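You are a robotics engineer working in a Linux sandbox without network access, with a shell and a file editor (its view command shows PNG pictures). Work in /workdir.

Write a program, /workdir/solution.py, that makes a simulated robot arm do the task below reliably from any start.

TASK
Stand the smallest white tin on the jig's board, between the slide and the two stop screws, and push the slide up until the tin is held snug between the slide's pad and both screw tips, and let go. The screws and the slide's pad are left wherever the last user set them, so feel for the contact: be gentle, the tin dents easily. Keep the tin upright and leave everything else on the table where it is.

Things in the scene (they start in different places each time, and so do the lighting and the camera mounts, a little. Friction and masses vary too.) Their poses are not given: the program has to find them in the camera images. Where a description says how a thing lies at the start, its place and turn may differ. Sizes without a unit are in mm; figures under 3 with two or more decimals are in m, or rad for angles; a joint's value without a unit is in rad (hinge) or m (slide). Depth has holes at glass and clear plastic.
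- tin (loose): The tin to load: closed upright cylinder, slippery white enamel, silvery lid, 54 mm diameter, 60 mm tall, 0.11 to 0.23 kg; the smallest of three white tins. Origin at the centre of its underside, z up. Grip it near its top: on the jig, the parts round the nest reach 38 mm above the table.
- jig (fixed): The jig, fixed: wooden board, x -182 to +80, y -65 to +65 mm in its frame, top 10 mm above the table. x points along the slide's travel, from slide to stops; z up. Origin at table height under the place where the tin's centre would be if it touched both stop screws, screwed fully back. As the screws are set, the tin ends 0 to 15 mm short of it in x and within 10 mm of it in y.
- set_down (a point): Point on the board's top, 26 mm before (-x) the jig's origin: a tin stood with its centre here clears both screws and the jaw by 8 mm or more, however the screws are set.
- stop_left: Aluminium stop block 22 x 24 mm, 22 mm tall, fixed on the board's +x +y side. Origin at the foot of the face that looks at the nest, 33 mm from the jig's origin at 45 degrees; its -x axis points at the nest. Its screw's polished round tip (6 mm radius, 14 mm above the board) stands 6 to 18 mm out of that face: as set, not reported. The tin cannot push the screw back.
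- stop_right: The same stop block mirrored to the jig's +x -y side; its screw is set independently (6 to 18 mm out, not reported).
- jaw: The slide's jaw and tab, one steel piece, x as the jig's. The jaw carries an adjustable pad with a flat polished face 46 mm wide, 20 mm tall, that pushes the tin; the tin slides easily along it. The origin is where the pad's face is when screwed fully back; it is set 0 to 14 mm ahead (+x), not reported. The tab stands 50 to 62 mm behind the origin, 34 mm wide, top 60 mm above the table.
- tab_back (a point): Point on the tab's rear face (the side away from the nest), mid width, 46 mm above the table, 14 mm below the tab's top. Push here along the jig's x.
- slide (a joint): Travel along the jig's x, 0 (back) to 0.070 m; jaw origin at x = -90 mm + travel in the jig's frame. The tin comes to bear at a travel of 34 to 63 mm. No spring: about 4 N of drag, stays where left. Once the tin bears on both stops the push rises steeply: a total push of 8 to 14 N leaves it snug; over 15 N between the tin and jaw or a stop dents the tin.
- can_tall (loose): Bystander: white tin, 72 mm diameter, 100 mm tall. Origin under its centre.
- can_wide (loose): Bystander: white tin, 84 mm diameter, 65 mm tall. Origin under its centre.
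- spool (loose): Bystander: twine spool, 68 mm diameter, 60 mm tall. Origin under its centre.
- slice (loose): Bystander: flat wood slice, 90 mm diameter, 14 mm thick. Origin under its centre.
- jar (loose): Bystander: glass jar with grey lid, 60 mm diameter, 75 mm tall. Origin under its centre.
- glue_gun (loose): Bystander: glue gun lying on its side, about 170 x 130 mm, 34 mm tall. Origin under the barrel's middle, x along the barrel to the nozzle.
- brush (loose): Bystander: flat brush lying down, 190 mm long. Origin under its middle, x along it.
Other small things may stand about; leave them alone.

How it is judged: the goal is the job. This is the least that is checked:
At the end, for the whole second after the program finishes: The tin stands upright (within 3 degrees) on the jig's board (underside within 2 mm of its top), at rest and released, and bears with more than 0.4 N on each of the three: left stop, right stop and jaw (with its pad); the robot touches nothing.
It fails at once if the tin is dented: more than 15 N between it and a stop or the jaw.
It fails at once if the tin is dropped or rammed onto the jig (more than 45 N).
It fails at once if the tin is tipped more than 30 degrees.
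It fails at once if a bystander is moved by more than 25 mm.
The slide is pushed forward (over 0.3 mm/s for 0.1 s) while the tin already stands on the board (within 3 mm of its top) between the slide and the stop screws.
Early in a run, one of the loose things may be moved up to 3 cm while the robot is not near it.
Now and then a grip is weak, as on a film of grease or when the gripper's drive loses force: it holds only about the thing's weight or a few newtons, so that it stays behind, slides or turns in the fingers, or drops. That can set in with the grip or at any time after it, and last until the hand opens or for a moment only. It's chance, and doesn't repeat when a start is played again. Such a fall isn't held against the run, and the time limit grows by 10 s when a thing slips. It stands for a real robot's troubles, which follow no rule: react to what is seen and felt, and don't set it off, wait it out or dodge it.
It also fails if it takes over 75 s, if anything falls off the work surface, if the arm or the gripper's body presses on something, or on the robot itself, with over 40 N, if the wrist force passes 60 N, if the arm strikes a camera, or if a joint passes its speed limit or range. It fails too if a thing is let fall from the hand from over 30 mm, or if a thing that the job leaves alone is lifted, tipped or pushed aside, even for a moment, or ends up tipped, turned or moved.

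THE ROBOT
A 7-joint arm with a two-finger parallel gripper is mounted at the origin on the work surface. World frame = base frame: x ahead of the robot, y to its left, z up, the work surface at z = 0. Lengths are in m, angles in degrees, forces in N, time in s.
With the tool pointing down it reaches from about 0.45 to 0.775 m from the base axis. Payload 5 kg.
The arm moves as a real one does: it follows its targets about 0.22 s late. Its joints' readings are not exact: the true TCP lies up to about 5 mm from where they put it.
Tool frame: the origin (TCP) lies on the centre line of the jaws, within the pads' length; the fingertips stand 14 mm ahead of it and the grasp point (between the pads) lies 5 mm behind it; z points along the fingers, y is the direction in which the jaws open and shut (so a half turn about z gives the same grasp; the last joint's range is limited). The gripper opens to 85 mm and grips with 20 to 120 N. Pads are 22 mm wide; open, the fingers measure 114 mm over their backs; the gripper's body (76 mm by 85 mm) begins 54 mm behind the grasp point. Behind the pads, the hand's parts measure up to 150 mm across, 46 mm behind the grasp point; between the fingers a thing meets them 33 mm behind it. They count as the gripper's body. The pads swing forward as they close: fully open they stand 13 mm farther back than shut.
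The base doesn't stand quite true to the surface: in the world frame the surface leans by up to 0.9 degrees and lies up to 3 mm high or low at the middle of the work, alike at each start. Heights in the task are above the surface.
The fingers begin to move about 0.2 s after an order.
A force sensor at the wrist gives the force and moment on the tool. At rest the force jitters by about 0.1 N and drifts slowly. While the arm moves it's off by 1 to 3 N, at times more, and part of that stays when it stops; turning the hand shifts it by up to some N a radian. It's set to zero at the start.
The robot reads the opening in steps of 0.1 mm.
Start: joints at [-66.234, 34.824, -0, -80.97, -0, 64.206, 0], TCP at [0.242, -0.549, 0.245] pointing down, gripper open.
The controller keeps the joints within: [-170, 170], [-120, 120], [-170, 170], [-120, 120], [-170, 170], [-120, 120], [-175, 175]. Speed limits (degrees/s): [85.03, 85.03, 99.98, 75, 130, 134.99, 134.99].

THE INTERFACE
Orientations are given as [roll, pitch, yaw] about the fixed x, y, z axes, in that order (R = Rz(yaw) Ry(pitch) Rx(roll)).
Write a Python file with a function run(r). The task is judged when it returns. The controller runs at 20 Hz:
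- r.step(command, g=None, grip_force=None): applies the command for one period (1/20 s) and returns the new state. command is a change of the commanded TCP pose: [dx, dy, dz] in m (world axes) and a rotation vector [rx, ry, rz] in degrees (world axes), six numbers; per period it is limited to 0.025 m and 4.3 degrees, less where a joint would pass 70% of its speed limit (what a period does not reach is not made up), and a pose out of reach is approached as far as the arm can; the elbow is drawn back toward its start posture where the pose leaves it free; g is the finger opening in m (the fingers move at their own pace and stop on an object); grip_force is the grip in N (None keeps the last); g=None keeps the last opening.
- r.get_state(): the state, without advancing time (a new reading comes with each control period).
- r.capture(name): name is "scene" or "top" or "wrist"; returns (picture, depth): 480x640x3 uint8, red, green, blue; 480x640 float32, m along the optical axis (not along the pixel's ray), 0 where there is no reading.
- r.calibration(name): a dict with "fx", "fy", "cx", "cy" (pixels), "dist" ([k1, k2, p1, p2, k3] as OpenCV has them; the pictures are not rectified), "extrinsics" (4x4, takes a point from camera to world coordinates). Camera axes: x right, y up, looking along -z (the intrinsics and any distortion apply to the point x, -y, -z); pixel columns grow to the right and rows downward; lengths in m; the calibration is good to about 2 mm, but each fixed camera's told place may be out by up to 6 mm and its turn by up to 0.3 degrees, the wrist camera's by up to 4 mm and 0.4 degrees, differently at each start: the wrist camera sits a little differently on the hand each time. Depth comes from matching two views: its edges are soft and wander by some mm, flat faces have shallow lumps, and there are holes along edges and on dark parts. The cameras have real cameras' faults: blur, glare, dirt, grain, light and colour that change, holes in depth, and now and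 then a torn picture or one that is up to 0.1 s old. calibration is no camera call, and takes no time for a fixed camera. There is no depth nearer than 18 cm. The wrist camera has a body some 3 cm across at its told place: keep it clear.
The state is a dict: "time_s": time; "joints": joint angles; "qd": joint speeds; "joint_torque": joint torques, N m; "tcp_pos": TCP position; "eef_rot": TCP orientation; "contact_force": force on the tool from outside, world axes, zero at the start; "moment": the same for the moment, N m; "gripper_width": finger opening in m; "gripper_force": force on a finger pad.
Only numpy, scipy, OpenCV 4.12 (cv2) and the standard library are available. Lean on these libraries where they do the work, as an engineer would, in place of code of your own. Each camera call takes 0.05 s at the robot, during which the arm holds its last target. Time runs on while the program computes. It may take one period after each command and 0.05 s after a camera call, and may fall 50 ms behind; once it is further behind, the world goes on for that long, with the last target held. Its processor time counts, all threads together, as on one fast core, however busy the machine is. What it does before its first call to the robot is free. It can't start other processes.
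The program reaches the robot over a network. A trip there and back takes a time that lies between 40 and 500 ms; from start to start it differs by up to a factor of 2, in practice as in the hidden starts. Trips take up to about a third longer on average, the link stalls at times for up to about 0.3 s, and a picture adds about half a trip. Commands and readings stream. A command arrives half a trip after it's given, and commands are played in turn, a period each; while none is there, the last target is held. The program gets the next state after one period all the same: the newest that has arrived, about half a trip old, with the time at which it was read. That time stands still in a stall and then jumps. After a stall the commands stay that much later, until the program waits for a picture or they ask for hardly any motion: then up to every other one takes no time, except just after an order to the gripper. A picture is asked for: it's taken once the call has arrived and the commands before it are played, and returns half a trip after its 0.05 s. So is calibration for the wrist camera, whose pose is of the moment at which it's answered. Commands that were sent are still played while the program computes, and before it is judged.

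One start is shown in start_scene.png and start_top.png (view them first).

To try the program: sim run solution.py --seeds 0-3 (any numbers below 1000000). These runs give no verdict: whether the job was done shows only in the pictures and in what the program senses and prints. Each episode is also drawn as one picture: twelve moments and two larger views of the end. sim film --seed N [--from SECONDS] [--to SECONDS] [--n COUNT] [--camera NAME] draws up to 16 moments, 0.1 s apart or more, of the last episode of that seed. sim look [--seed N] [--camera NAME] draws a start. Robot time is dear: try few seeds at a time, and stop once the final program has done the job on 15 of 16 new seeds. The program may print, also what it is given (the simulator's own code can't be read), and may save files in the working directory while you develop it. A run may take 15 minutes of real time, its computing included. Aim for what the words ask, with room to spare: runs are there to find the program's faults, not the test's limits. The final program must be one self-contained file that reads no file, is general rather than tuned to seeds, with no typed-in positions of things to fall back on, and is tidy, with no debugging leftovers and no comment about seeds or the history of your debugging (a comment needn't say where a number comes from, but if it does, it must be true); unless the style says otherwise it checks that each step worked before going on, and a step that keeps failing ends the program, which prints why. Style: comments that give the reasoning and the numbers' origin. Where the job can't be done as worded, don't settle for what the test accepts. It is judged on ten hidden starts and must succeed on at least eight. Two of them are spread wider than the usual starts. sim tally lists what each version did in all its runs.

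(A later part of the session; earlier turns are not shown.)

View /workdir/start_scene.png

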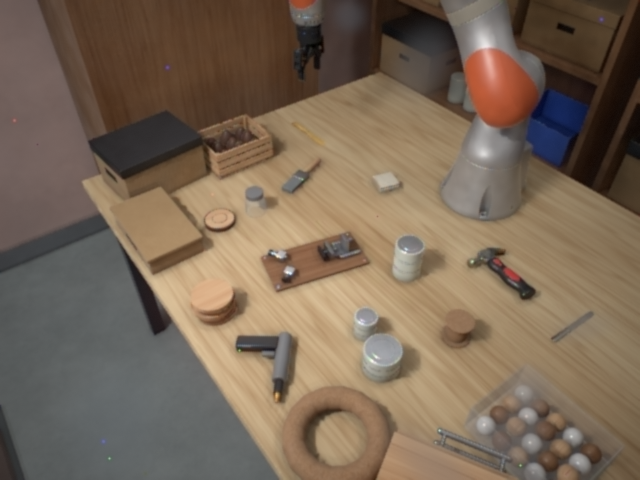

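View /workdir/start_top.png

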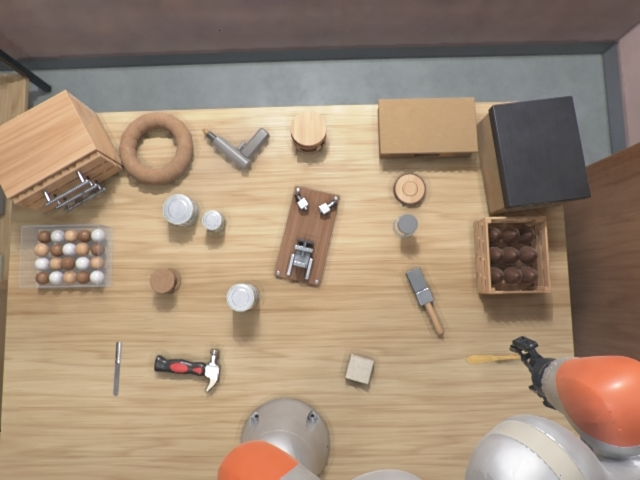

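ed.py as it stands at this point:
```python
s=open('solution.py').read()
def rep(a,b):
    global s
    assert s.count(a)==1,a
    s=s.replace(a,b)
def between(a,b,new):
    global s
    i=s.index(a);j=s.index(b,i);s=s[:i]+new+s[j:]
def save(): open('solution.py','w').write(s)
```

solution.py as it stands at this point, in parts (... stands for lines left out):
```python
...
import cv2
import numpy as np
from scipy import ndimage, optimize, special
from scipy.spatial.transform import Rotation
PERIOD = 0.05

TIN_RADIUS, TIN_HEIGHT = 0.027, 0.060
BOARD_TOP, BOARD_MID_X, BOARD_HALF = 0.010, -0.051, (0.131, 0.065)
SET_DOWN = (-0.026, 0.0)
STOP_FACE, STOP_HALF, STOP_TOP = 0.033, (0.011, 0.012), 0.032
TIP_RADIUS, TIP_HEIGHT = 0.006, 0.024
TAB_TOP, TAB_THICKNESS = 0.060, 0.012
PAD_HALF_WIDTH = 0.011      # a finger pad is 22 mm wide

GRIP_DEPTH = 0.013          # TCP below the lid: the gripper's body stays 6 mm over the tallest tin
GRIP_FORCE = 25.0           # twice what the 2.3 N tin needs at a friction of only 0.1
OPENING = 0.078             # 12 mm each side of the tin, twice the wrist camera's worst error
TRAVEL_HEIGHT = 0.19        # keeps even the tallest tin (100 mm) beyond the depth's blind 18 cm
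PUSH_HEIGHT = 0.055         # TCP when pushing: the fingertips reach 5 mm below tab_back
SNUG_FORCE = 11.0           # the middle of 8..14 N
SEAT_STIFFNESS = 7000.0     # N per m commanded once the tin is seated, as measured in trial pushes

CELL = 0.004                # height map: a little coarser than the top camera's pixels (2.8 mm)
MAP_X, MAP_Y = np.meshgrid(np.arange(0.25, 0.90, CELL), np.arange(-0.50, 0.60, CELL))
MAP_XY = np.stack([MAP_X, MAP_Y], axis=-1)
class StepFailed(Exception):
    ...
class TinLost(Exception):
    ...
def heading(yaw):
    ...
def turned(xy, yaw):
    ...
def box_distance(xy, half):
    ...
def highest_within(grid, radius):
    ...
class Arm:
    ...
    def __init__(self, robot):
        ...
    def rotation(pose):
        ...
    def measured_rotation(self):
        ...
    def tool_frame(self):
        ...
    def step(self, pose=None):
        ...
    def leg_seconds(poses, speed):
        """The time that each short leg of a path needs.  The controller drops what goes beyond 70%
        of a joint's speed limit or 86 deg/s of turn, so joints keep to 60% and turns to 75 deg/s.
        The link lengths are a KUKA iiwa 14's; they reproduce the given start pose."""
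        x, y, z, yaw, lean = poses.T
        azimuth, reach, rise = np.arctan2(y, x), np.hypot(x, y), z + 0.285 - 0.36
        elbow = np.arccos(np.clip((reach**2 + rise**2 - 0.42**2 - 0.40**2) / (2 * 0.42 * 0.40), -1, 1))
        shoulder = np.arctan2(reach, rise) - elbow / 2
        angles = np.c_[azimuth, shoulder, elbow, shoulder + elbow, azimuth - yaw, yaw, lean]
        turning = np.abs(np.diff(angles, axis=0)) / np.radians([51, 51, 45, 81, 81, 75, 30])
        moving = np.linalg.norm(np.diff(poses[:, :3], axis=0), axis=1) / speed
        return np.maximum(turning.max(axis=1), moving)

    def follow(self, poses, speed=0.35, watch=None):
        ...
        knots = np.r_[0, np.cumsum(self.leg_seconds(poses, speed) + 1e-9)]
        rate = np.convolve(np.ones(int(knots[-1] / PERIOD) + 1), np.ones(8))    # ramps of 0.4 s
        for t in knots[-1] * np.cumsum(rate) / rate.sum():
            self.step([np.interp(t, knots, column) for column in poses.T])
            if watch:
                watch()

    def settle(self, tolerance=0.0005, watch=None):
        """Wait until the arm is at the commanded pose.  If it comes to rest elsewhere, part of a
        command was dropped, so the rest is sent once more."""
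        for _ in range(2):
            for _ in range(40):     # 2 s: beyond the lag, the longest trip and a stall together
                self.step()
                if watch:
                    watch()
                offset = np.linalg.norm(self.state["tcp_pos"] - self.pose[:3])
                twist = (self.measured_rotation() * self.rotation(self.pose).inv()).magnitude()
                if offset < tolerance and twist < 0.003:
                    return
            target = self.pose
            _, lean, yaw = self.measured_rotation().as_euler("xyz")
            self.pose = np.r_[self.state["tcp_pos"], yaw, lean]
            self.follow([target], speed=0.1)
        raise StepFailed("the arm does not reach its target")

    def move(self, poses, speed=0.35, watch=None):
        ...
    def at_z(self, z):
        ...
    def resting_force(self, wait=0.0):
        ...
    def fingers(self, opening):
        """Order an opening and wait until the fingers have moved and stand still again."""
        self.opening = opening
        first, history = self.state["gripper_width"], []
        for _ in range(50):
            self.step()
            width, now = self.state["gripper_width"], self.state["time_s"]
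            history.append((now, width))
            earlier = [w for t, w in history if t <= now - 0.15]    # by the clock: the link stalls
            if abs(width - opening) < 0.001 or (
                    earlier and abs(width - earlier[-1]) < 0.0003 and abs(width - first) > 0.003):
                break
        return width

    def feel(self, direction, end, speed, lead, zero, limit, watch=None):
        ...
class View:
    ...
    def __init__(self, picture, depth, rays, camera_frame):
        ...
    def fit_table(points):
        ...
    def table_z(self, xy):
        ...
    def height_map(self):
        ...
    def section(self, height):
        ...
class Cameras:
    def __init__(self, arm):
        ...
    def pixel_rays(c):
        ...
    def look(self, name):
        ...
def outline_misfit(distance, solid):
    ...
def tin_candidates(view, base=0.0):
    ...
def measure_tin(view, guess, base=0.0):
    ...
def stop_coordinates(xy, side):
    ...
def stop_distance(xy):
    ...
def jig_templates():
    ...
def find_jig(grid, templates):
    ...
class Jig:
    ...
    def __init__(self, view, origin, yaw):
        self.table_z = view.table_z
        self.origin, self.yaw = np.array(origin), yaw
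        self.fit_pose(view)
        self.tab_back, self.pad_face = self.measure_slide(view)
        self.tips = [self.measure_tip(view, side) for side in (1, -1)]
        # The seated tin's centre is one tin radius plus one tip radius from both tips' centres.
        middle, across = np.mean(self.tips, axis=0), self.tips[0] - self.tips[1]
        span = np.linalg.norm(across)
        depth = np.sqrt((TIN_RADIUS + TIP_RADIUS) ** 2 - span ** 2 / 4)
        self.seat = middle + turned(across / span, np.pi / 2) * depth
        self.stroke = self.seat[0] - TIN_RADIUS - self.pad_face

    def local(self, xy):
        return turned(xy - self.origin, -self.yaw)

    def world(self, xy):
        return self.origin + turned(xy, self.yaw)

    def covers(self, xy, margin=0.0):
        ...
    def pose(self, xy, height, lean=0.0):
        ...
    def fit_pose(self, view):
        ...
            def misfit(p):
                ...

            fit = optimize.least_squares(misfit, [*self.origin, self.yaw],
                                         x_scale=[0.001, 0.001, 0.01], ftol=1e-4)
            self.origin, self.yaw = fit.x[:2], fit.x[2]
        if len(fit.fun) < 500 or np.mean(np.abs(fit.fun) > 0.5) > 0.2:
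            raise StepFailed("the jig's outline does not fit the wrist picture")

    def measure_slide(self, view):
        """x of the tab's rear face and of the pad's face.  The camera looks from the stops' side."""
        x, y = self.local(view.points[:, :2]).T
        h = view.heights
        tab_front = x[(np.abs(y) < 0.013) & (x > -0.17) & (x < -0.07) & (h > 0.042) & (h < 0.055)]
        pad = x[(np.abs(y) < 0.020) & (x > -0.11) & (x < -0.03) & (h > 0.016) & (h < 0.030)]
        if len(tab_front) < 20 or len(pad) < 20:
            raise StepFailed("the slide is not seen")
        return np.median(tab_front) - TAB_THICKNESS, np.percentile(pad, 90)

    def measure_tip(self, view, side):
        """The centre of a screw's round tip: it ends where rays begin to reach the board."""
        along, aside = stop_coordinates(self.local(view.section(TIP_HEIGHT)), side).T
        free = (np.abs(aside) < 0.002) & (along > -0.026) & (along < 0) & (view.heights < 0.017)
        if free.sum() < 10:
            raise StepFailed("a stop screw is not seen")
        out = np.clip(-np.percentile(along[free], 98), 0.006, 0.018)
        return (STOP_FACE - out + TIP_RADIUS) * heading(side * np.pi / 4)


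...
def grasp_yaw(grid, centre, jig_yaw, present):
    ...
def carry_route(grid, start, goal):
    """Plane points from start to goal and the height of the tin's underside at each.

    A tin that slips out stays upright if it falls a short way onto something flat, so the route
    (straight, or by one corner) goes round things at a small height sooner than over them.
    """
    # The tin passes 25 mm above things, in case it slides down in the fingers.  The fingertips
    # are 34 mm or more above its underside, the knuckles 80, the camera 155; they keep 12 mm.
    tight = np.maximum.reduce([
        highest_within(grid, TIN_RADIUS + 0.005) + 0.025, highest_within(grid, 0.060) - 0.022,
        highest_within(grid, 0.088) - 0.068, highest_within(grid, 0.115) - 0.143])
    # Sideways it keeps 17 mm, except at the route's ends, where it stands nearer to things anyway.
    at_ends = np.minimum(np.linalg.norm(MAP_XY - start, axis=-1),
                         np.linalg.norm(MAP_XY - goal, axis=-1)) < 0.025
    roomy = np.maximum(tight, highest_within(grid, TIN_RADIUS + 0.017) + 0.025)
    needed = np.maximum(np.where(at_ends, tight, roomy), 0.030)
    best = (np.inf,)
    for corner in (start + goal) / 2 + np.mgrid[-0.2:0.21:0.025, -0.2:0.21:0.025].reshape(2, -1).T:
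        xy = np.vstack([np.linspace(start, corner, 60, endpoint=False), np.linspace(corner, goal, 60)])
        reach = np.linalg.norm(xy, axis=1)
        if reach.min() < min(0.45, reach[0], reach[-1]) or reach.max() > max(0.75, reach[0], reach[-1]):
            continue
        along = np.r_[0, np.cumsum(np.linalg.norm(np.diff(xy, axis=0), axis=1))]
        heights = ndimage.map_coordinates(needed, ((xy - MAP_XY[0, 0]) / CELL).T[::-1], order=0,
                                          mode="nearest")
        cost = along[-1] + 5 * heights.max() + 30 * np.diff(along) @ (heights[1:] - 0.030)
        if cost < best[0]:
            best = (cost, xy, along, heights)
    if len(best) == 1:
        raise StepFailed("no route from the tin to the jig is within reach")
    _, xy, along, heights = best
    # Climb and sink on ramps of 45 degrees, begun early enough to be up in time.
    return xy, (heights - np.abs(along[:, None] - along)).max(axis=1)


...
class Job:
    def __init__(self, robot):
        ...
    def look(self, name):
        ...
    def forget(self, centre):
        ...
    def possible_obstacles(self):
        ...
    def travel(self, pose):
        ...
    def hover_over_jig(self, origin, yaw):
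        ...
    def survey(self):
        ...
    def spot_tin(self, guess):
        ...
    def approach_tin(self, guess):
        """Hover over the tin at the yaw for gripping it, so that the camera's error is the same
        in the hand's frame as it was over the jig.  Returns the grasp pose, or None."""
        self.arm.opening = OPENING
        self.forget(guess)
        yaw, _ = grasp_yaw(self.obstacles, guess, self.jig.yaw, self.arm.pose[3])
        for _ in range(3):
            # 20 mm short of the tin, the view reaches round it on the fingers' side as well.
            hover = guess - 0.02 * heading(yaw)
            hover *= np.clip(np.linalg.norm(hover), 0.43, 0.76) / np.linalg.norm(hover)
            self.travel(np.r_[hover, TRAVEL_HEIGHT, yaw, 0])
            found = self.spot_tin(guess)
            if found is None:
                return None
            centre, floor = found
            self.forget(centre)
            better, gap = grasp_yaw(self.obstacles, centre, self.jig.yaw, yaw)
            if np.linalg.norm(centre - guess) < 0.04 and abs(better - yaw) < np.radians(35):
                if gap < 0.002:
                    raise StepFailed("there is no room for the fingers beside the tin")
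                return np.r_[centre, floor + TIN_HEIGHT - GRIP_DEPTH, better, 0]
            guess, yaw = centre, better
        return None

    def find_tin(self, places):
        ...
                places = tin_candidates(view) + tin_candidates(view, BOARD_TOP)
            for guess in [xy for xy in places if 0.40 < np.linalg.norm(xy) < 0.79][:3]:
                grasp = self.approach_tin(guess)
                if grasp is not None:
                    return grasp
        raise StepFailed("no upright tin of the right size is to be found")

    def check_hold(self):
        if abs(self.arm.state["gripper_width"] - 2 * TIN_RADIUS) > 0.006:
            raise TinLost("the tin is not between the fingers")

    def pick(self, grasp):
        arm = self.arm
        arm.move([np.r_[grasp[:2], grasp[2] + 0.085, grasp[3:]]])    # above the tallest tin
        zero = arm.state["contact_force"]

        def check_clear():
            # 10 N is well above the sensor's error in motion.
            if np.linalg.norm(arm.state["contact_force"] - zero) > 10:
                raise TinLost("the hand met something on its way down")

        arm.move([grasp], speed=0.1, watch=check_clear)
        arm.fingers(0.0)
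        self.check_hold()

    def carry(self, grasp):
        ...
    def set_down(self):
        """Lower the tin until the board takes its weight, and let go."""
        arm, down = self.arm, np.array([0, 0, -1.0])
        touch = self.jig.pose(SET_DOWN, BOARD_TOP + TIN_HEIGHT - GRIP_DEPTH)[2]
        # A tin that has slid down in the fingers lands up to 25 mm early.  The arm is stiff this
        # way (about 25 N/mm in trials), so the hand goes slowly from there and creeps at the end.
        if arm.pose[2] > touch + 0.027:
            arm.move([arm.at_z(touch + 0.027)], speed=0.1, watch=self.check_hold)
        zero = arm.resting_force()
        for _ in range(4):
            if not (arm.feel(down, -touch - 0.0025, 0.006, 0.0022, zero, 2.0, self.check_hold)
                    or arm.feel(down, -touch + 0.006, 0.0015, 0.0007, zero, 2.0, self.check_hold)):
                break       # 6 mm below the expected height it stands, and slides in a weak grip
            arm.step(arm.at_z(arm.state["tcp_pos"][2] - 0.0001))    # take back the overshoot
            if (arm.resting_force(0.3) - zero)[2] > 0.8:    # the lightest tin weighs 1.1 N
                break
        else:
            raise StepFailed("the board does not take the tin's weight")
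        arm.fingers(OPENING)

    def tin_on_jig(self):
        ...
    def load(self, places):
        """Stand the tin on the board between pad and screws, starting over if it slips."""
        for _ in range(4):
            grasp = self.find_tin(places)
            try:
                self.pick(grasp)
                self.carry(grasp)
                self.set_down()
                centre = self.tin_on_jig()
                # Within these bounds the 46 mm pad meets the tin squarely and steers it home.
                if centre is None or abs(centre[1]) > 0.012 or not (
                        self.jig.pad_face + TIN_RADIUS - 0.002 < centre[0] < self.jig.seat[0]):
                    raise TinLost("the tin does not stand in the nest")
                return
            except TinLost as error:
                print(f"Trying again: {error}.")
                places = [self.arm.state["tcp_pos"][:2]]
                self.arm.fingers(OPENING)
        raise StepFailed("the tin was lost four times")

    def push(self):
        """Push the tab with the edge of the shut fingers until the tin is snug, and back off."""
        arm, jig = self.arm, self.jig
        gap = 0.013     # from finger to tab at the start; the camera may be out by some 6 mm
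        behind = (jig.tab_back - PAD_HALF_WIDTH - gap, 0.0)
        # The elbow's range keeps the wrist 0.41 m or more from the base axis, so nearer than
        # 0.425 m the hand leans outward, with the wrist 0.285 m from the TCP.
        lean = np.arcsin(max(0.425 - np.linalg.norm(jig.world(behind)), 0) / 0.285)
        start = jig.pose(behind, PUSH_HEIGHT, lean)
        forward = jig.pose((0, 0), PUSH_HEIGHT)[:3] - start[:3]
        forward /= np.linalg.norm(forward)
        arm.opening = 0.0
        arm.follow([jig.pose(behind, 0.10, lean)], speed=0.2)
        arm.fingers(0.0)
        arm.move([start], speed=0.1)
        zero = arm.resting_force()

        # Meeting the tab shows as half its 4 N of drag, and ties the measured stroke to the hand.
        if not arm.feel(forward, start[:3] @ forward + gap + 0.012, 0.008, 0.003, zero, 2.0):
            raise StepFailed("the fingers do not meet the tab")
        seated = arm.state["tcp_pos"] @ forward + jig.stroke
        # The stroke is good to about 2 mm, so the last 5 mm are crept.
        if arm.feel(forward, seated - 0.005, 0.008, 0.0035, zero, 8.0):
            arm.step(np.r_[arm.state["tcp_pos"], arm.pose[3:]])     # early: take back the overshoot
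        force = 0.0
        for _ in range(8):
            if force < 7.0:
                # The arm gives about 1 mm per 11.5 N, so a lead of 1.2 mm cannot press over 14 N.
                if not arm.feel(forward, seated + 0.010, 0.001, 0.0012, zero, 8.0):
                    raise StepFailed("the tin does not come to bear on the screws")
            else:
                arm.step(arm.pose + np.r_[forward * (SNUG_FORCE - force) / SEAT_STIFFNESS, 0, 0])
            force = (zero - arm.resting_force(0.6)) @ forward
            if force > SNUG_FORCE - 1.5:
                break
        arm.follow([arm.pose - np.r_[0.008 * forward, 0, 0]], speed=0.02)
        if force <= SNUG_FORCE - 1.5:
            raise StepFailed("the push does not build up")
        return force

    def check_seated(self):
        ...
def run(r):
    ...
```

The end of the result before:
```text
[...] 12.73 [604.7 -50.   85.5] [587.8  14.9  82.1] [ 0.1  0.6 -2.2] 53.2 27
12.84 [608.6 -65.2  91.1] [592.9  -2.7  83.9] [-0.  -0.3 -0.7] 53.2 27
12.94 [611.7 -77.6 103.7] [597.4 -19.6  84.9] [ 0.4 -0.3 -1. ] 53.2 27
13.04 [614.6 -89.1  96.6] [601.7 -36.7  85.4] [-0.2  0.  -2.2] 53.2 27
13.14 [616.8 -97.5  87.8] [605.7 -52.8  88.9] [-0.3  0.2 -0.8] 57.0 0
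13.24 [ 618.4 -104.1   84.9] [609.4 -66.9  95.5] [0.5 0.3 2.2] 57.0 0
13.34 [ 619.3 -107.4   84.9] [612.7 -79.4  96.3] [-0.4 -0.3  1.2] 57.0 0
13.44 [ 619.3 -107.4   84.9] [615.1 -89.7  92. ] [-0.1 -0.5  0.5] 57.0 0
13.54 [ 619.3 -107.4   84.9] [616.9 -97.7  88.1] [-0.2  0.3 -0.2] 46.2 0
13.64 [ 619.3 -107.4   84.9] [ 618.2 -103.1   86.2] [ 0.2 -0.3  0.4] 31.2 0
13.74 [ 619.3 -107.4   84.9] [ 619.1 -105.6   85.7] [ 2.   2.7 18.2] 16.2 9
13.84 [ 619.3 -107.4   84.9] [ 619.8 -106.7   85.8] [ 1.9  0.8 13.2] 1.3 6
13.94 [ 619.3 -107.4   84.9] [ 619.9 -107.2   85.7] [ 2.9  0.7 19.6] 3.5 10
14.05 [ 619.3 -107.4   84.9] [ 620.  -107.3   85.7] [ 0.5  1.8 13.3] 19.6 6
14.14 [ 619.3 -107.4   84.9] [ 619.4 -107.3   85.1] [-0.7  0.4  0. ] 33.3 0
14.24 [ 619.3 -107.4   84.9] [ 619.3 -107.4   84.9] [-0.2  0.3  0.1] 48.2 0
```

```bash
cd /workdir; sed -i 's/solution.py/dbg.py/g' ed.py; cat > strip.py <<'E'
import re
t=''.join(l for l in open('dbg.py').read().splitlines(True) if '#DBG' not in l)
open('solution.py','w').write(re.sub(r'\n{4,}','\n\n\n',t))
E
python3 - <<'E'
from ed import *
rep('''        self.stroke = self.seat[0] - TIN_RADIUS - self.pad_face
''','')
rep('''    def local(self, xy):''','''    @property
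    def stroke(self):
        """How far the slide has to go until the tin is seated."""
        return self.seat[0] - TIN_RADIUS - self.pad_face

    def local(self, xy):''')
rep("        self.tab_back, self.pad_face = self.measure_slide(view)\n","        self.tab_back, self.pad_face = self.measure_tab(view), self.measure_pad(view)\n")
between("    def measure_slide","    def measure_tip",'''    def slide_points(self, view, x_range, half_width, height_range):
        """The x of the points in a box on the jig's centre line."""
        x, y = self.local(view.points[:, :2]).T
        inside = ((x > x_range[0]) & (x < x_range[1]) & (np.abs(y) < half_width)
                  & (view.heights > height_range[0]) & (view.heights < height_range[1]))
        if inside.sum() < 20:
            raise StepFailed("the slide is not seen")
        return x[inside]

    def measure_tab(self, view):
        """The x of the tab's rear face.  The camera sees its front, above the jaw's 38 mm."""
        front = self.slide_points(view, (-0.17, -0.09), 0.013, (0.042, 0.055))
        return np.median(front) - TAB_THICKNESS

    def measure_pad(self, view):
        """The x of the pad's face: the slide's foremost points, short of the depth's stray ones."""
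        return np.percentile(self.slide_points(view, (-0.11, -0.03), 0.020, (0.016, 0.030)), 90)

    def follow_slide(self, view):
        """Allow for a slide that has been moved since it was measured."""
        moved = self.measure_tab(view) - self.tab_back
        print('  moved %.1f'%(moved*1e3))  #DBG
        self.tab_back, self.pad_face = self.tab_back + moved, self.pad_face + moved

''')
rep("TAB_TOP, TAB_THICKNESS = 0.060, 0.012","TAB_THICKNESS = 0.012")
rep("PAD_HALF_WIDTH = 0.011      # a finger pad is 22 mm wide","FINGER_HALF_WIDTH = 0.011")
rep("PAD_HALF_WIDTH - gap","FINGER_HALF_WIDTH - gap")
rep("        for _ in range(4):\n            grasp = self.find_tin","        for attempt in range(4):\n            grasp = self.find_tin")
rep('''                    raise TinLost("the tin does not stand in the nest")
''','''                    raise TinLost("the tin does not stand in the nest")
                if attempt:     # a falling tin may have knocked the slide
                    self.jig.follow_slide(self.look("wrist"))
''')
rep('''    def check_hold(self):
''','''    def check_hold(self):
        """The fingers close to HOLD_OPENING as soon as the tin has left them."""
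''')
rep("2 * TIN_RADIUS) > 0.006:","2 * TIN_RADIUS) > 0.005:")
rep('''    def pick(self, grasp):
''','''    def pick(self, grasp):
        """Come straight down round the tin and grip it."""
''')
rep("        arm.fingers(0.0)\n        self.check_hold()","        arm.fingers(HOLD_OPENING)\n        print('  grip',arm.state['gripper_width'],arm.state['gripper_force'])  #DBG\n        self.check_hold()")
rep("TRAVEL_HEIGHT = 0.19 ","HOLD_OPENING = 0.044        # fingers that shut fully would swing down onto a dropped tin's lid\n"
 "CARRY_GAP = 0.032           # under the carried tin: the fingertips then clear it if it drops\nTRAVEL_HEIGHT = 0.19 ")
rep("""    # The tin passes 25 mm above things, in case it slides down in the fingers.  The fingertips
    # are 34 mm or more above its underside, the knuckles 80, the camera 155; they keep 12 mm.
""","""    # The fingertips are 34 mm or more above the tin's underside, the knuckles 80 mm and the camera
    # 155 mm.  Each passes 12 mm above whatever is within its reach.
""")
rep("TIN_RADIUS + 0.005) + 0.025,","TIN_RADIUS + 0.005) + CARRY_GAP,")
rep("TIN_RADIUS + 0.017) + 0.025)","TIN_RADIUS + 0.017) + CARRY_GAP)")
rep("tight, roomy), 0.030)","tight, roomy), CARRY_GAP)")
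rep("(heights[1:] - 0.030)","(heights[1:] - CARRY_GAP)")
rep("    # Sideways it keeps 17 mm, except at the route's ends, where it stands nearer to things anyway.","    # Sideways the tin keeps 17 mm, except at the route's ends, where things stand nearer anyway.")
rep("""    # Climb and sink on ramps of 45 degrees, begun early enough to be up in time.
    return xy, (heights - np.abs(along[:, None] - along)).max(axis=1)""","""    # Climb and sink on ramps of 45 degrees, set back by 10 mm as the lagging arm rounds corners.
    return xy, (heights - np.maximum(np.abs(along[:, None] - along) - 0.01, 0)).max(axis=1)""")
rep("""                places = [self.arm.state["tcp_pos"][:2]]
                self.arm.fingers(OPENING)
""","""                places = [self.arm.state["tcp_pos"][:2]]    # the search opens and lifts the hand
""")
rep("""        for _ in range(4):
            if not (arm.feel(down""","""        # The limit of 2 N is well above the sensor's error in slow motion (about 0.5 N in trials).
        for _ in range(4):
            if not (arm.feel(down""")
rep("The stroke is good to about 2 mm, so the last 5 mm are crept.","In trials the tin was snug 1 to 3 mm beyond this estimate; creeping starts 5 mm before.")
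rep("# The arm gives about 1 mm per 11.5 N, so a lead of 1.2 mm cannot press over 14 N.","# The arm gave 1 mm per 11.5 N in trials, so a lead of 1.2 mm is at most 14 N.")
rep('''        """Hover over the tin at the yaw for gripping it, so that the camera's error is the same
        in the hand's frame as it was over the jig.  Returns the grasp pose, or None."""''','''        """The grasp pose for the tin near the guess, or None.  The tin is measured at about the
        yaw for gripping it, so that the camera's error on the hand largely cancels at the jig."""''')
rep("""                break
        return width
""","""                return
""")
rep("""        elbow = np.arccos(np.clip((reach**2 + rise**2 - 0.42**2 - 0.40**2) / (2 * 0.42 * 0.40), -1, 1))
""","""        cosine = (reach**2 + rise**2 - 0.42**2 - 0.40**2) / (2 * 0.42 * 0.40)
        elbow = np.arccos(np.clip(cosine, -1, 1))
""")
rep("    def settle(self, tolerance=0.0005, watch=None)","    def settle(self, watch=None)")
rep("offset < tolerance and","offset < 0.0005 and")
save()
E
python3 strip.py
sed -i 's/g==0/g==HOLD_OPENING/g' inj.txt
(cat dbg.py; sed 's/COND/np.hypot(*d[:2])>.07/; s/STEPS/8/' inj.txt) > injB.py;  sim run injB.py --seeds 111,2 | grep -vE "misfit|  out "
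```

```text
seed 111: ran (53.87 s, 0.55 s of it while the program computed)
  peaks (forces smoothed over 0.04 s; joint_speed as a share of its limit): {'wrist_N': 11.62, 'joint_speed': 0.36}
  printed:
      jig [ 645.2 -104.8] 5.57 tab -145.3 pad -79.2 stroke 41.8 seat [-10.4   4.1]
      jig [ 645.  -104.9] 5.47 tab -145.1 pad -78.9 stroke 41.8 seat [-10.    4.5]
      tin [544.6  87.6  27.1] level 1.0 slope 0.002
      yaw 6 -> 6 gap 15.0 shift [-21.4  19.6]
      grip 0.05324 27.088977098464966
      route [[0.545, 0.088], [0.582, 0.04], [0.619, -0.107]] [79. 79. 71. 61. 51. 41. 33. 37. 43. 43. 55. 65.] 0.047 9.425
    INJECT 12.2167 [0.5846732  0.025308   0.08782891]
    13.075
    Trying again: the tin is not between the fingers.
      tin [608.2 -60.1  27.2] level 1.0 slope 0.003
      yaw 6 -> 6 gap 15.0 shift [-8.9 37.6]
      grip 0.053119 27.915567755699158
      route [[0.608, -0.06], [0.614, -0.059], [0.619, -0.107]] [43. 43. 43. 43. 43. 43. 43. 43. 43. 43. 43. 43.] 0.043 18.2667
      landed 0 -0.2 29.3167 peak 10.2
      tin [ 619.4 -106.    27.1] level 1.1 slope 0.003
      on jig [-25.7   1.2] 31.6833
      moved 0.1
      push start 34.6167 0.0
      met 13.7
      snug 1.6 mm 11.0 N
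      tin [ 634.9 -102.6   26.8] level 1.1 slope 0.011
      on jig [-10.    3.2] 52.4167
    Done: the tin is seated, with a push of 11.0 N.
    d/r_216236701.pkl
seed 2: ran (57.23 s, 0.71 s of it while the program computed)
  peaks (forces smoothed over 0.04 s; joint_speed as a share of its limit): {'wrist_N': 12.08, 'joint_speed': 0.4}
  printed:
      jig [620.3 -72.2] 12.88 tab -148.8 pad -81.9 stroke 44.9 seat [-9.9 -6.7]
      jig [620.2 -72.3] 12.86 tab -148.8 pad -81.7 stroke 45.3 seat [-9.4 -5.8]
      tin [554.7  82.9  27.1] level 0.9 slope 0.006
      yaw 13 -> 13 gap 15.0 shift [8.7 6.9]
      grip 0.05324 26.86272382736206
      route [[0.555, 0.083], [0.55, 0.027], [0.595, -0.078]] [68. 68. 68. 68. 68. 68. 68. 62. 43. 52. 64. 64.] 0.047 9.5
    INJECT 12.15 [0.55985287 0.00716426 0.10371552]
    13.0417
    Trying again: the tin is not between the fingers.
      tin [ 599.1 -101.    27.1] level 1.1 slope 0.009
      yaw 13 -> 43 gap 15.0 shift [  4.5 -23.8]
      grip 0.05324 27.40541160106659
      route [[0.599, -0.101], [0.597, -0.089], [0.595, -0.078]] [43. 43. 43. 43. 43. 43. 43. 43. 43. 43. 43. 43.] 0.043 18.775
      landed 0 -0.0 31.0167 peak 7.1
      tin [594.8 -77.9  26.9] level 1.0 slope 0.002
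      on jig [-26.1   0.2] 33.3333
      moved 0.0
      push start 36.3667 0.0
      met 15.8
      snug 1.8 mm 10.6 N
      tin [612.7 -81.5  26.8] level 1.0 slope 0.007
      on jig [-9.4 -7.4] 55.775
    Done: the tin is seated, with a push of 10.6 N.
    d/r_216247526.pkl
seed 2 drawn, picture: /workdir/pics/film_62_2.png
seed 111 drawn, picture: /workdir/pics/film_62_111.png
2 run
```

```bash
cd /workdir; grep -cE "DBG|LOG|SHOTS|MARK|pickle" solution.py; sim run solution.py --seeds 2000-2015 | grep -v "printed:"
```

```text
0
seed 2000: ran (45.73 s, 0.59 s of it while the program computed)
  peaks (forces smoothed over 0.04 s; joint_speed as a share of its limit): {'wrist_N': 12.24, 'joint_speed': 0.46}
    Done: the tin is seated, with a push of 10.7 N.
seed 2001: ran (47.54 s, 0.64 s of it while the program computed)
  peaks (forces smoothed over 0.04 s; joint_speed as a share of its limit): {'wrist_N': 12.47, 'joint_speed': 0.44}
    Done: the tin is seated, with a push of 10.4 N.
seed 2002: ran (47.83 s, 0.66 s of it while the program computed)
  peaks (forces smoothed over 0.04 s; joint_speed as a share of its limit): {'wrist_N': 13.86, 'joint_speed': 0.42}
    Done: the tin is seated, with a push of 10.7 N.
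seed 2003: ran (49.68 s, 0.62 s of it while the program computed)
  peaks (forces smoothed over 0.04 s; joint_speed as a share of its limit): {'wrist_N': 11.42, 'joint_speed': 0.49}
    Done: the tin is seated, with a push of 10.5 N.
seed 2004: ran (43.75 s, 0.46 s of it while the program computed)
  peaks (forces smoothed over 0.04 s; joint_speed as a share of its limit): {'wrist_N': 12.48, 'joint_speed': 0.54}
    Done: the tin is seated, with a push of 10.3 N.
seed 2005: ran (45.46 s, 0.42 s of it while the program computed)
  peaks (forces smoothed over 0.04 s; joint_speed as a share of its limit): {'wrist_N': 11.03, 'joint_speed': 0.37}
    Done: the tin is seated, with a push of 10.4 N.
seed 2006: ran (46.51 s, 0.65 s of it while the program computed)
  peaks (forces smoothed over 0.04 s; joint_speed as a share of its limit): {'wrist_N': 14.23, 'joint_speed': 0.49}
    Done: the tin is seated, with a push of 10.9 N.
seed 2007: ran (51.54 s, 0.72 s of it while the program computed)
  peaks (forces smoothed over 0.04 s; joint_speed as a share of its limit): {'wrist_N': 11.65, 'joint_speed': 0.5}
    Done: the tin is seated, with a push of 10.8 N.
seed 2008: ran (47.69 s, 0.68 s of it while the program computed)
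  peaks (forces smoothed over 0.04 s; joint_speed as a share of its limit): {'wrist_N': 11.46, 'joint_speed': 0.4}
    Done: the tin is seated, with a push of 10.5 N.
seed 2009: ran (48.27 s, 0.64 s of it while the program computed)
  peaks (forces smoothed over 0.04 s; joint_speed as a share of its limit): {'wrist_N': 13.73, 'joint_speed': 0.5}
    Done: the tin is seated, with a push of 10.4 N.
seed 2010: ran (47.5 s, 0.53 s of it while the program computed)
  peaks (forces smoothed over 0.04 s; joint_speed as a share of its limit): {'wrist_N': 10.53, 'joint_speed': 0.43}
    Done: the tin is seated, with a push of 10.3 N.
seed 2011: ran (46.48 s, 0.63 s of it while the program computed)
  peaks (forces smoothed over 0.04 s; joint_speed as a share of its limit): {'wrist_N': 12.89, 'joint_speed': 0.46}
    Done: the tin is seated, with a push of 10.4 N.
seed 2012: ran (42.87 s, 0.62 s of it while the program computed)
  peaks (forces smoothed over 0.04 s; joint_speed as a share of its limit): {'wrist_N': 11.48, 'joint_speed': 0.4}
    Done: the tin is seated, with a push of 10.5 N.
seed 2013: ran (48.87 s, 0.45 s of it while the program computed)
  peaks (forces smoothed over 0.04 s; joint_speed as a share of its limit): {'wrist_N': 12.77, 'joint_speed': 0.39}
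    Done: the tin is seated, with a push of 10.7 N.
seed 2014: ran (48.56 s, 0.52 s of it while the program computed)
  peaks (forces smoothed over 0.04 s; joint_speed as a share of its limit): {'wrist_N': 11.12, 'joint_speed': 0.45}
    Done: the tin is seated, with a push of 10.3 N.
seed 2015: ran (48.08 s, 0.62 s of it while the program computed)
  peaks (forces smoothed over 0.04 s; joint_speed as a share of its limit): {'wrist_N': 11.6, 'joint_speed': 0.46}
    Done: the tin is seated, with a push of 10.6 N.
seed 2000 drawn, picture: /workdir/pics/film_78_2000.png
seed 2001 drawn, picture: /workdir/pics/film_78_2001.png
seed 2002 drawn, picture: /workdir/pics/film_78_2002.png
seed 2003 drawn, picture: /workdir/pics/film_78_2003.png
seed 2004 drawn, picture: /workdir/pics/film_78_2004.png
seed 2005 drawn, picture: /workdir/pics/film_78_2005.png
seed 2006 drawn, picture: /workdir/pics/film_78_2006.png
seed 2007 drawn, picture: /workdir/pics/film_78_2007.png
seed 2008 drawn, picture: /workdir/pics/film_78_2008.png
seed 2009 drawn, picture: /workdir/pics/film_78_2009.png
seed 2010 drawn, picture: /workdir/pics/film_78_2010.png
seed 2011 drawn, picture: /workdir/pics/film_78_2011.png
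seed 2012 drawn, picture: /workdir/pics/film_78_2012.png
seed 2013 drawn, picture: /workdir/pics/film_78_2013.png
seed 2014 drawn, picture: /workdir/pics/film_78_2014.png
seed 2015 drawn, picture: /workdir/pics/film_78_2015.png
16 run
```

```bash
cd /workdir; python3 -c "
import cv2,numpy as np
I=[cv2.imread('pics/film_78_%d.png'%s)[675:1035,110:490] for s in range(2000,2016)]
cv2.imwrite('a.png',np.vstack([np.hstack(I[i:i+4]) for i in range(0,16,4)]))"; sim tally | tail -30; sed -n 322,545p solution.py
```

View /workdir/a.png

```text
versions 1-1: 6 runs
version 2, probe.py: 3 runs, on seeds 0,3-4; peak wrist force 2 N, highest fall 0 mm, largest shift of a thing to be left alone 0 mm
version 3, grab.py: 24 runs, on seeds 6-29; peak wrist force 0 N, highest fall 0 mm, largest shift of a thing to be left alone 0 mm
version 4, solution.py: 2 runs, on seeds 2-3; peak wrist force 26 N, highest fall 0 mm, largest shift of a thing to be left alone 0 mm
version 5, solution.py: 2 runs, on seeds 1-2; peak wrist force 27 N, highest fall 0 mm, largest shift of a thing to be left alone 0 mm
version 6, solution.py: 4 runs, on seeds 100-103; peak wrist force 13 N, highest fall 0 mm, largest shift of a thing to be left alone 0 mm
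version 7, solution.py: 12 runs, on seeds 104-115; peak wrist force 12 N, highest fall 0 mm, largest shift of a thing to be left alone 0 mm
version 8, solution.py: 1 runs, on seeds 110; peak wrist force 12 N, highest fall 0 mm, largest shift of a thing to be left alone 0 mm
version 9, injA.py: 1 runs, on seeds 104; peak wrist force 11 N, highest fall 8 mm, largest shift of a thing to be left alone 0 mm
version 10, injB.py: 2 runs, on seeds 105,112; peak wrist force 12 N, highest fall 18 mm, largest shift of a thing to be left alone 0 mm
version 11, injB.py: 3 runs, on seeds 1-2,111; peak wrist force 36 N, highest fall 30 mm, largest shift of a thing to be left alone 0 mm
version 12, injB.py: 2 runs, on seeds 2,111; peak wrist force 12 N, highest fall 28 mm, largest shift of a thing to be left alone 0 mm
version 13, solution.py as it stands: 16 runs, on seeds 2000-2015; peak wrist force 14 N, highest fall 0 mm, largest shift of a thing to be left alone 0 mm
        return None
    *slope, level = np.linalg.lstsq(np.c_[xy[lid] - centre, np.ones(lid.sum())], rise[lid],
                                    rcond=None)[0]
    # The nearest look-alikes, spool and jar, are 7 mm more in radius and 15 mm taller.
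    if abs(radius - TIN_RADIUS) > 0.0035 or abs(level) > 0.005 or np.hypot(*slope) > 0.1:
        return None
    return centre


# ---------------------------------------------------------------------------------- the jig

def stop_coordinates(xy, side):
    """Jig-frame points in the frame of the left (side 1) or right (side -1) stop."""
    return turned(xy, -side * np.pi / 4) - [STOP_FACE, 0]


def stop_distance(xy):
    """Signed distance of jig-frame points from the nearer stop block."""
    mirrored = np.stack([xy[..., 0], np.abs(xy[..., 1])], axis=-1)
    return box_distance(stop_coordinates(mirrored, 1) - [STOP_HALF[0], 0], STOP_HALF)


def jig_templates():
    """For each 5 degrees of yaw, two kernels: the board against the table round it, and the
    stops and the slide against the bare board, which tells the jig's ends apart."""
    offsets = np.dstack(np.meshgrid(np.arange(-55, 56), np.arange(-55, 56))) * CELL
    templates = []
    for yaw in np.radians(np.arange(-180, 180, 5)):
        xy = turned(offsets, -yaw)
        distance = box_distance(xy - [BOARD_MID_X, 0], BOARD_HALF)
        board, border = distance < 0, (distance > 0) & (distance < 0.02)
        parts = (stop_distance(xy) < 0.002) | (box_distance(xy - [-0.12, 0], (0.035, 0.02)) < 0)
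        bare = board & ~parts
        templates.append((yaw, np.float32(board / board.sum() - border / border.sum()),
                          np.float32(parts / parts.sum() - bare / bare.sum())))
    return templates


def find_jig(grid, templates):
    """The jig's origin and yaw in a height map, to a few mm and degrees, or None."""
    raised = np.nan_to_num(np.clip(grid / BOARD_TOP, 0, 1) - 0.5)
    tall = np.nan_to_num(np.clip((grid - 0.012) / 0.015, 0, 1))
    best, found = 0.6, None     # a jig scores about 1
    for yaw, board, parts in templates:
        score = (cv2.filter2D(raised, -1, board, borderType=cv2.BORDER_CONSTANT)
                 + 0.5 * cv2.filter2D(tall, -1, parts, borderType=cv2.BORDER_CONSTANT))
        _, value, _, (column, row) = cv2.minMaxLoc(score)
        if value > best:
            best, found = value, (MAP_XY[row, column], yaw)
    return found


class Jig:
    """The empty jig as measured in a wrist view: its pose, and how slide and screws are set."""

    def __init__(self, view, origin, yaw):
        self.table_z = view.table_z
        self.origin, self.yaw = np.array(origin), yaw
        self.fit_pose(view)
        self.tab_back, self.pad_face = self.measure_tab(view), self.measure_pad(view)
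        self.tips = [self.measure_tip(view, side) for side in (1, -1)]
        # The seated tin's centre is one tin radius plus one tip radius from both tips' centres.
        middle, across = np.mean(self.tips, axis=0), self.tips[0] - self.tips[1]
        span = np.linalg.norm(across)
        depth = np.sqrt((TIN_RADIUS + TIP_RADIUS) ** 2 - span ** 2 / 4)
        self.seat = middle + turned(across / span, np.pi / 2) * depth

    @property
    def stroke(self):
        """How far the slide has to go until the tin is seated."""
        return self.seat[0] - TIN_RADIUS - self.pad_face

    def local(self, xy):
        return turned(xy - self.origin, -self.yaw)

    def world(self, xy):
        return self.origin + turned(xy, self.yaw)

    def covers(self, xy, margin=0.0):
        return box_distance(self.local(xy) - [BOARD_MID_X, 0], BOARD_HALF) < margin

    def pose(self, xy, height, lean=0.0):
        """A hand pose over a jig-frame point, with the tool's x along the jig's."""
        xy = self.world(xy)
        return np.r_[xy, self.table_z(xy) + height, self.yaw, lean]

    def fit_pose(self, view):
        """Fit the outlines of the board and of the two stop blocks together."""
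        shapes = [
            (lambda xy: box_distance(xy - [BOARD_MID_X, 0], BOARD_HALF), view.section(BOARD_TOP),
             view.heights > BOARD_TOP / 2, view.heights < BOARD_TOP + 0.005),
            (stop_distance, view.section(STOP_TOP),
             view.heights > STOP_TOP - 0.003, view.heights < STOP_TOP + 0.005)]
        for band, stride in ((0.015, 7), (0.004, 3)):    # first catch the outline, then refine it
            edges = []
            for distance, xy, solid, usable in shapes:
                xy, solid = xy[usable][::stride], solid[usable][::stride]
                near = np.abs(distance(self.local(xy))) < band
                edges.append((distance, xy[near], solid[near]))

            def misfit(p):
                return np.concatenate([outline_misfit(distance(turned(xy - p[:2], -p[2])), solid)
                                       for distance, xy, solid in edges])

            fit = optimize.least_squares(misfit, [*self.origin, self.yaw],
                                         x_scale=[0.001, 0.001, 0.01], ftol=1e-4)
            self.origin, self.yaw = fit.x[:2], fit.x[2]
        if len(fit.fun) < 500 or np.mean(np.abs(fit.fun) > 0.5) > 0.2:
            raise StepFailed("the jig's outline does not fit the wrist picture")

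    def slide_points(self, view, x_range, half_width, height_range):
        """The x of the points in a box on the jig's centre line."""
        x, y = self.local(view.points[:, :2]).T
        inside = ((x > x_range[0]) & (x < x_range[1]) & (np.abs(y) < half_width)
                  & (view.heights > height_range[0]) & (view.heights < height_range[1]))
        if inside.sum() < 20:
            raise StepFailed("the slide is not seen")
        return x[inside]

    def measure_tab(self, view):
        """The x of the tab's rear face.  The camera sees its front, above the jaw's 38 mm."""
        front = self.slide_points(view, (-0.17, -0.09), 0.013, (0.042, 0.055))
        return np.median(front) - TAB_THICKNESS

    def measure_pad(self, view):
        """The x of the pad's face: the slide's foremost points, short of the depth's stray ones."""
        return np.percentile(self.slide_points(view, (-0.11, -0.03), 0.020, (0.016, 0.030)), 90)

    def follow_slide(self, view):
        """Allow for a slide that has been moved since it was measured."""
        moved = self.measure_tab(view) - self.tab_back
        self.tab_back, self.pad_face = self.tab_back + moved, self.pad_face + moved

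    def measure_tip(self, view, side):
        """The centre of a screw's round tip: it ends where rays begin to reach the board."""
        along, aside = stop_coordinates(self.local(view.section(TIP_HEIGHT)), side).T
        free = (np.abs(aside) < 0.002) & (along > -0.026) & (along < 0) & (view.heights < 0.017)
        if free.sum() < 10:
            raise StepFailed("a stop screw is not seen")
        out = np.clip(-np.percentile(along[free], 98), 0.006, 0.018)
        return (STOP_FACE - out + TIP_RADIUS) * heading(side * np.pi / 4)


# --------------------------------------------------------------------------------- planning

def grasp_yaw(grid, centre, jig_yaw, present):
    """The yaw, within a quarter turn of the jig's, at which the open hand keeps clearest of the
    tin's neighbours, and that clearance.  15 mm is ample; among equals the smallest turn wins."""
    offsets = MAP_XY - centre
    near = np.linalg.norm(offsets, axis=-1) < 0.13
    offsets, heights = offsets[near], grid[near]
    # Half sizes of the fingers, the knuckles and the body, and the heights from which things are
    # in their way.  The body (38 x 43 mm) just clears every tin, so it counts as 6 mm smaller.
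    parts = [((0.014, 0.054), 0.025), ((0.020, 0.072), 0.072), ((0.032, 0.037), 0.090)]
    options = []
    for yaw in jig_yaw + np.radians(np.arange(-90, 91, 10)):
        xy = turned(offsets, -yaw)
        gap = min(box_distance(xy[heights > low], half).min(initial=0.015) for half, low in parts)
        options.append((gap - 0.003 * abs(yaw - present), yaw, gap))
    return max(options)[1:]


def carry_route(grid, start, goal):
    """Plane points from start to goal and the height of the tin's underside at each.

    A tin that slips out stays upright if it falls a short way onto something flat, so the route
    (straight, or by one corner) goes round things at a small height sooner than over them.
    """
    # The fingertips are 34 mm or more above the tin's underside, the knuckles 80 mm and the camera
    # 155 mm.  Each passes 12 mm above whatever is within its reach.
    tight = np.maximum.reduce([
        highest_within(grid, TIN_RADIUS + 0.005) + CARRY_GAP, highest_within(grid, 0.060) - 0.022,
        highest_within(grid, 0.088) - 0.068, highest_within(grid, 0.115) - 0.143])
    # Sideways the tin keeps 17 mm, except at the route's ends, where things stand nearer anyway.
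    at_ends = np.minimum(np.linalg.norm(MAP_XY - start, axis=-1),
                         np.linalg.norm(MAP_XY - goal, axis=-1)) < 0.025
    roomy = np.maximum(tight, highest_within(grid, TIN_RADIUS + 0.017) + CARRY_GAP)
    needed = np.maximum(np.where(at_ends, tight, roomy), CARRY_GAP)
    best = (np.inf,)
    for corner in (start + goal) / 2 + np.mgrid[-0.2:0.21:0.025, -0.2:0.21:0.025].reshape(2, -1).T:
        xy = np.vstack([np.linspace(start, corner, 60, endpoint=False), np.linspace(corner, goal, 60)])
        reach = np.linalg.norm(xy, axis=1)
        if reach.min() < min(0.45, reach[0], reach[-1]) or reach.max() > max(0.75, reach[0], reach[-1]):
            continue
        along = np.r_[0, np.cumsum(np.linalg.norm(np.diff(xy, axis=0), axis=1))]
        heights = ndimage.map_coordinates(needed, ((xy - MAP_XY[0, 0]) / CELL).T[::-1], order=0,
                                          mode="nearest")
        cost = along[-1] + 5 * heights.max() + 30 * np.diff(along) @ (heights[1:] - CARRY_GAP)
        if cost < best[0]:
            best = (cost, xy, along, heights)
    if len(best) == 1:
        raise StepFailed("no route from the tin to the jig is within reach")
    _, xy, along, heights = best
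    # Climb and sink on ramps of 45 degrees, set back by 10 mm as the lagging arm rounds corners.
    return xy, (heights - np.maximum(np.abs(along[:, None] - along) - 0.01, 0)).max(axis=1)


# ---------------------------------------------------------------------------------- the job

class Job:
    def __init__(self, robot):
        self.templates = jig_templates()    # before the first call to the robot, when time is free
        self.arm = Arm(robot)
        self.cameras = Cameras(self.arm)
        self.obstacles = np.zeros(MAP_X.shape, np.float32)
        self.fresh = np.zeros(MAP_X.shape, bool)    # the cells seen in the newest view
        self.jig = None

    def look(self, name):
        """Take a view and bring the obstacle map up to date: things may have been moved."""
        view = self.cameras.look(name)
        grid = view.height_map()
        self.fresh = np.isfinite(grid)
        self.obstacles = np.where(self.fresh, grid, self.obstacles)
        return view

    def forget(self, centre):
        """Take the tin out of the obstacle map, with the skirt that soft depth edges leave round it."""
        distance = np.linalg.norm(MAP_XY - centre, axis=-1)
        old_skirt = (distance < 2 * TIN_RADIUS) & (self.obstacles < TIN_HEIGHT - 0.01) & ~self.fresh
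        self.obstacles[(distance < TIN_RADIUS + 0.009) | old_skirt] = 0

    def possible_obstacles(self):
        """The obstacle map, with each loose thing outside the newest view grown by the 30 mm that
```

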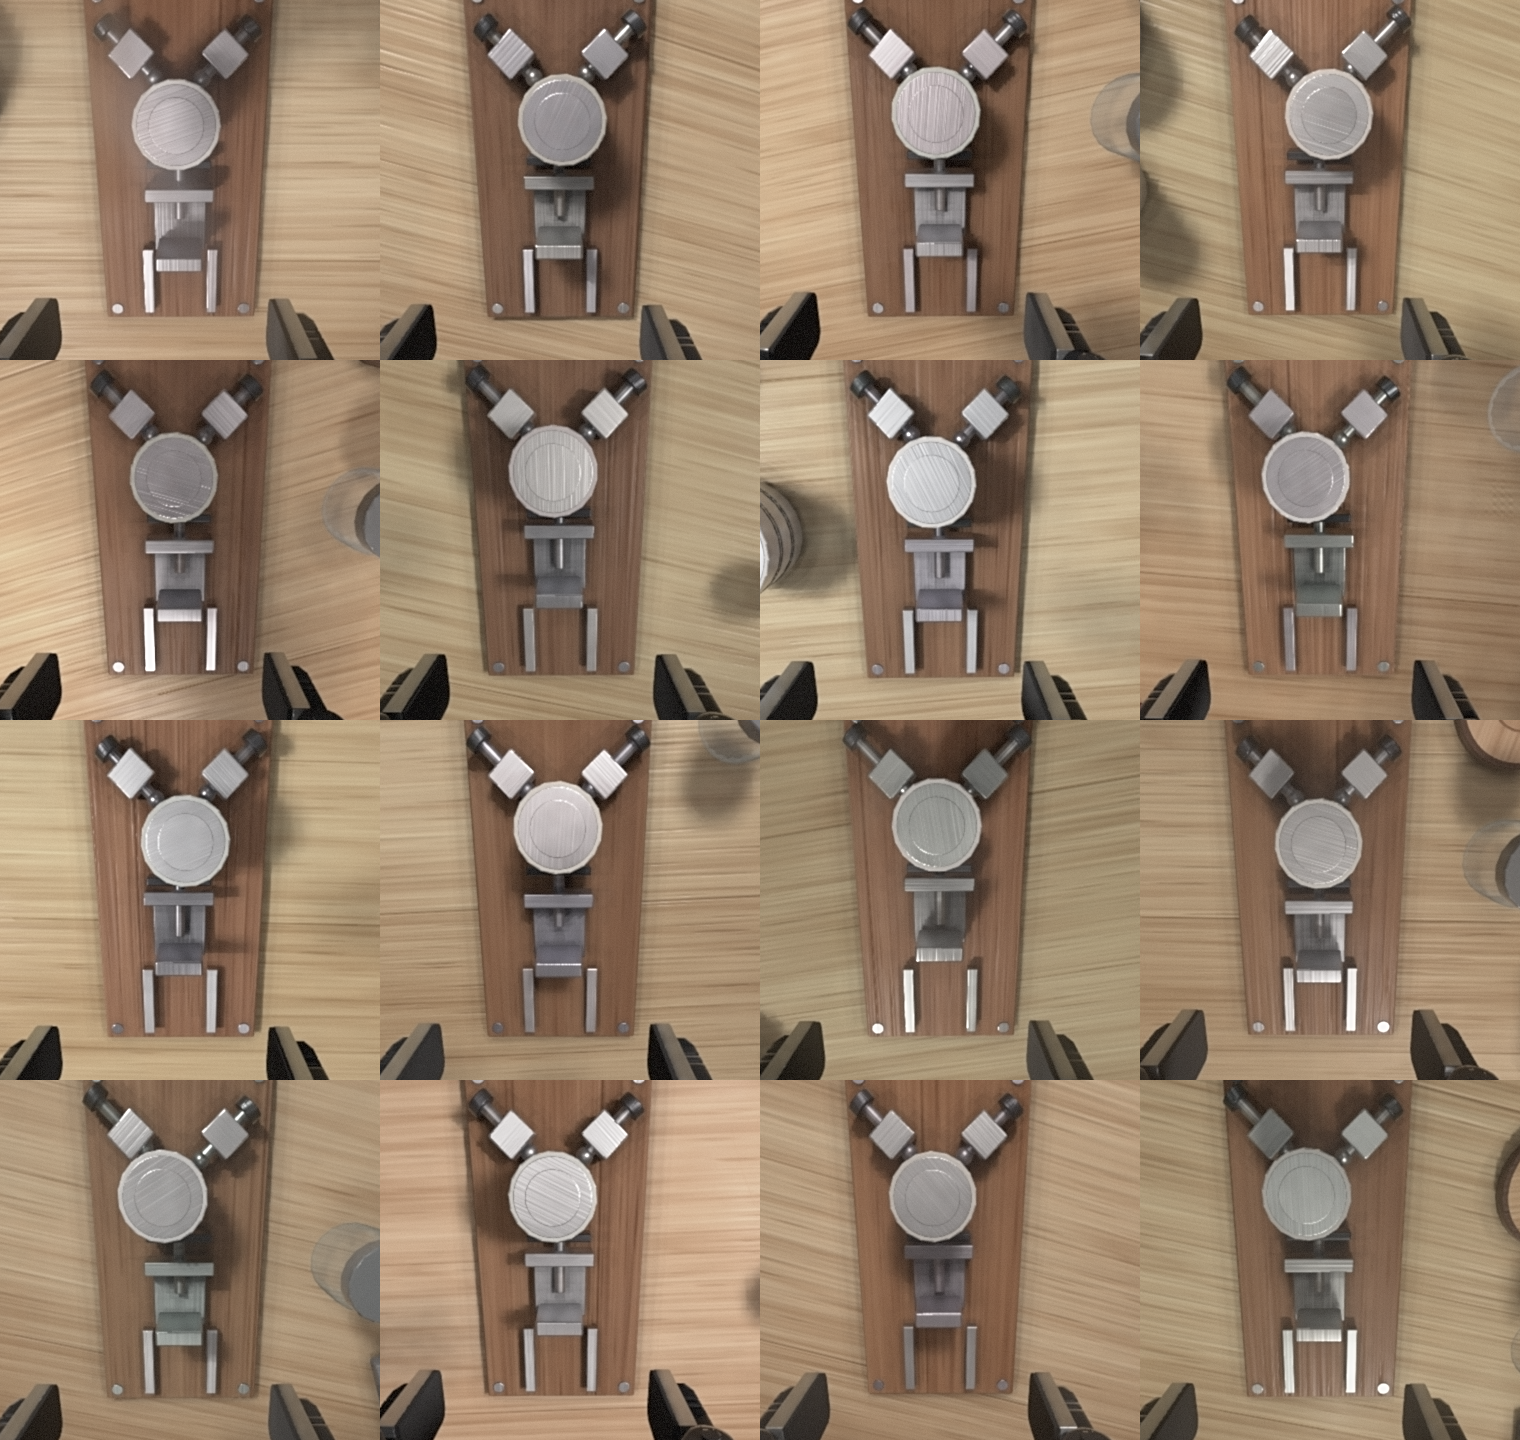

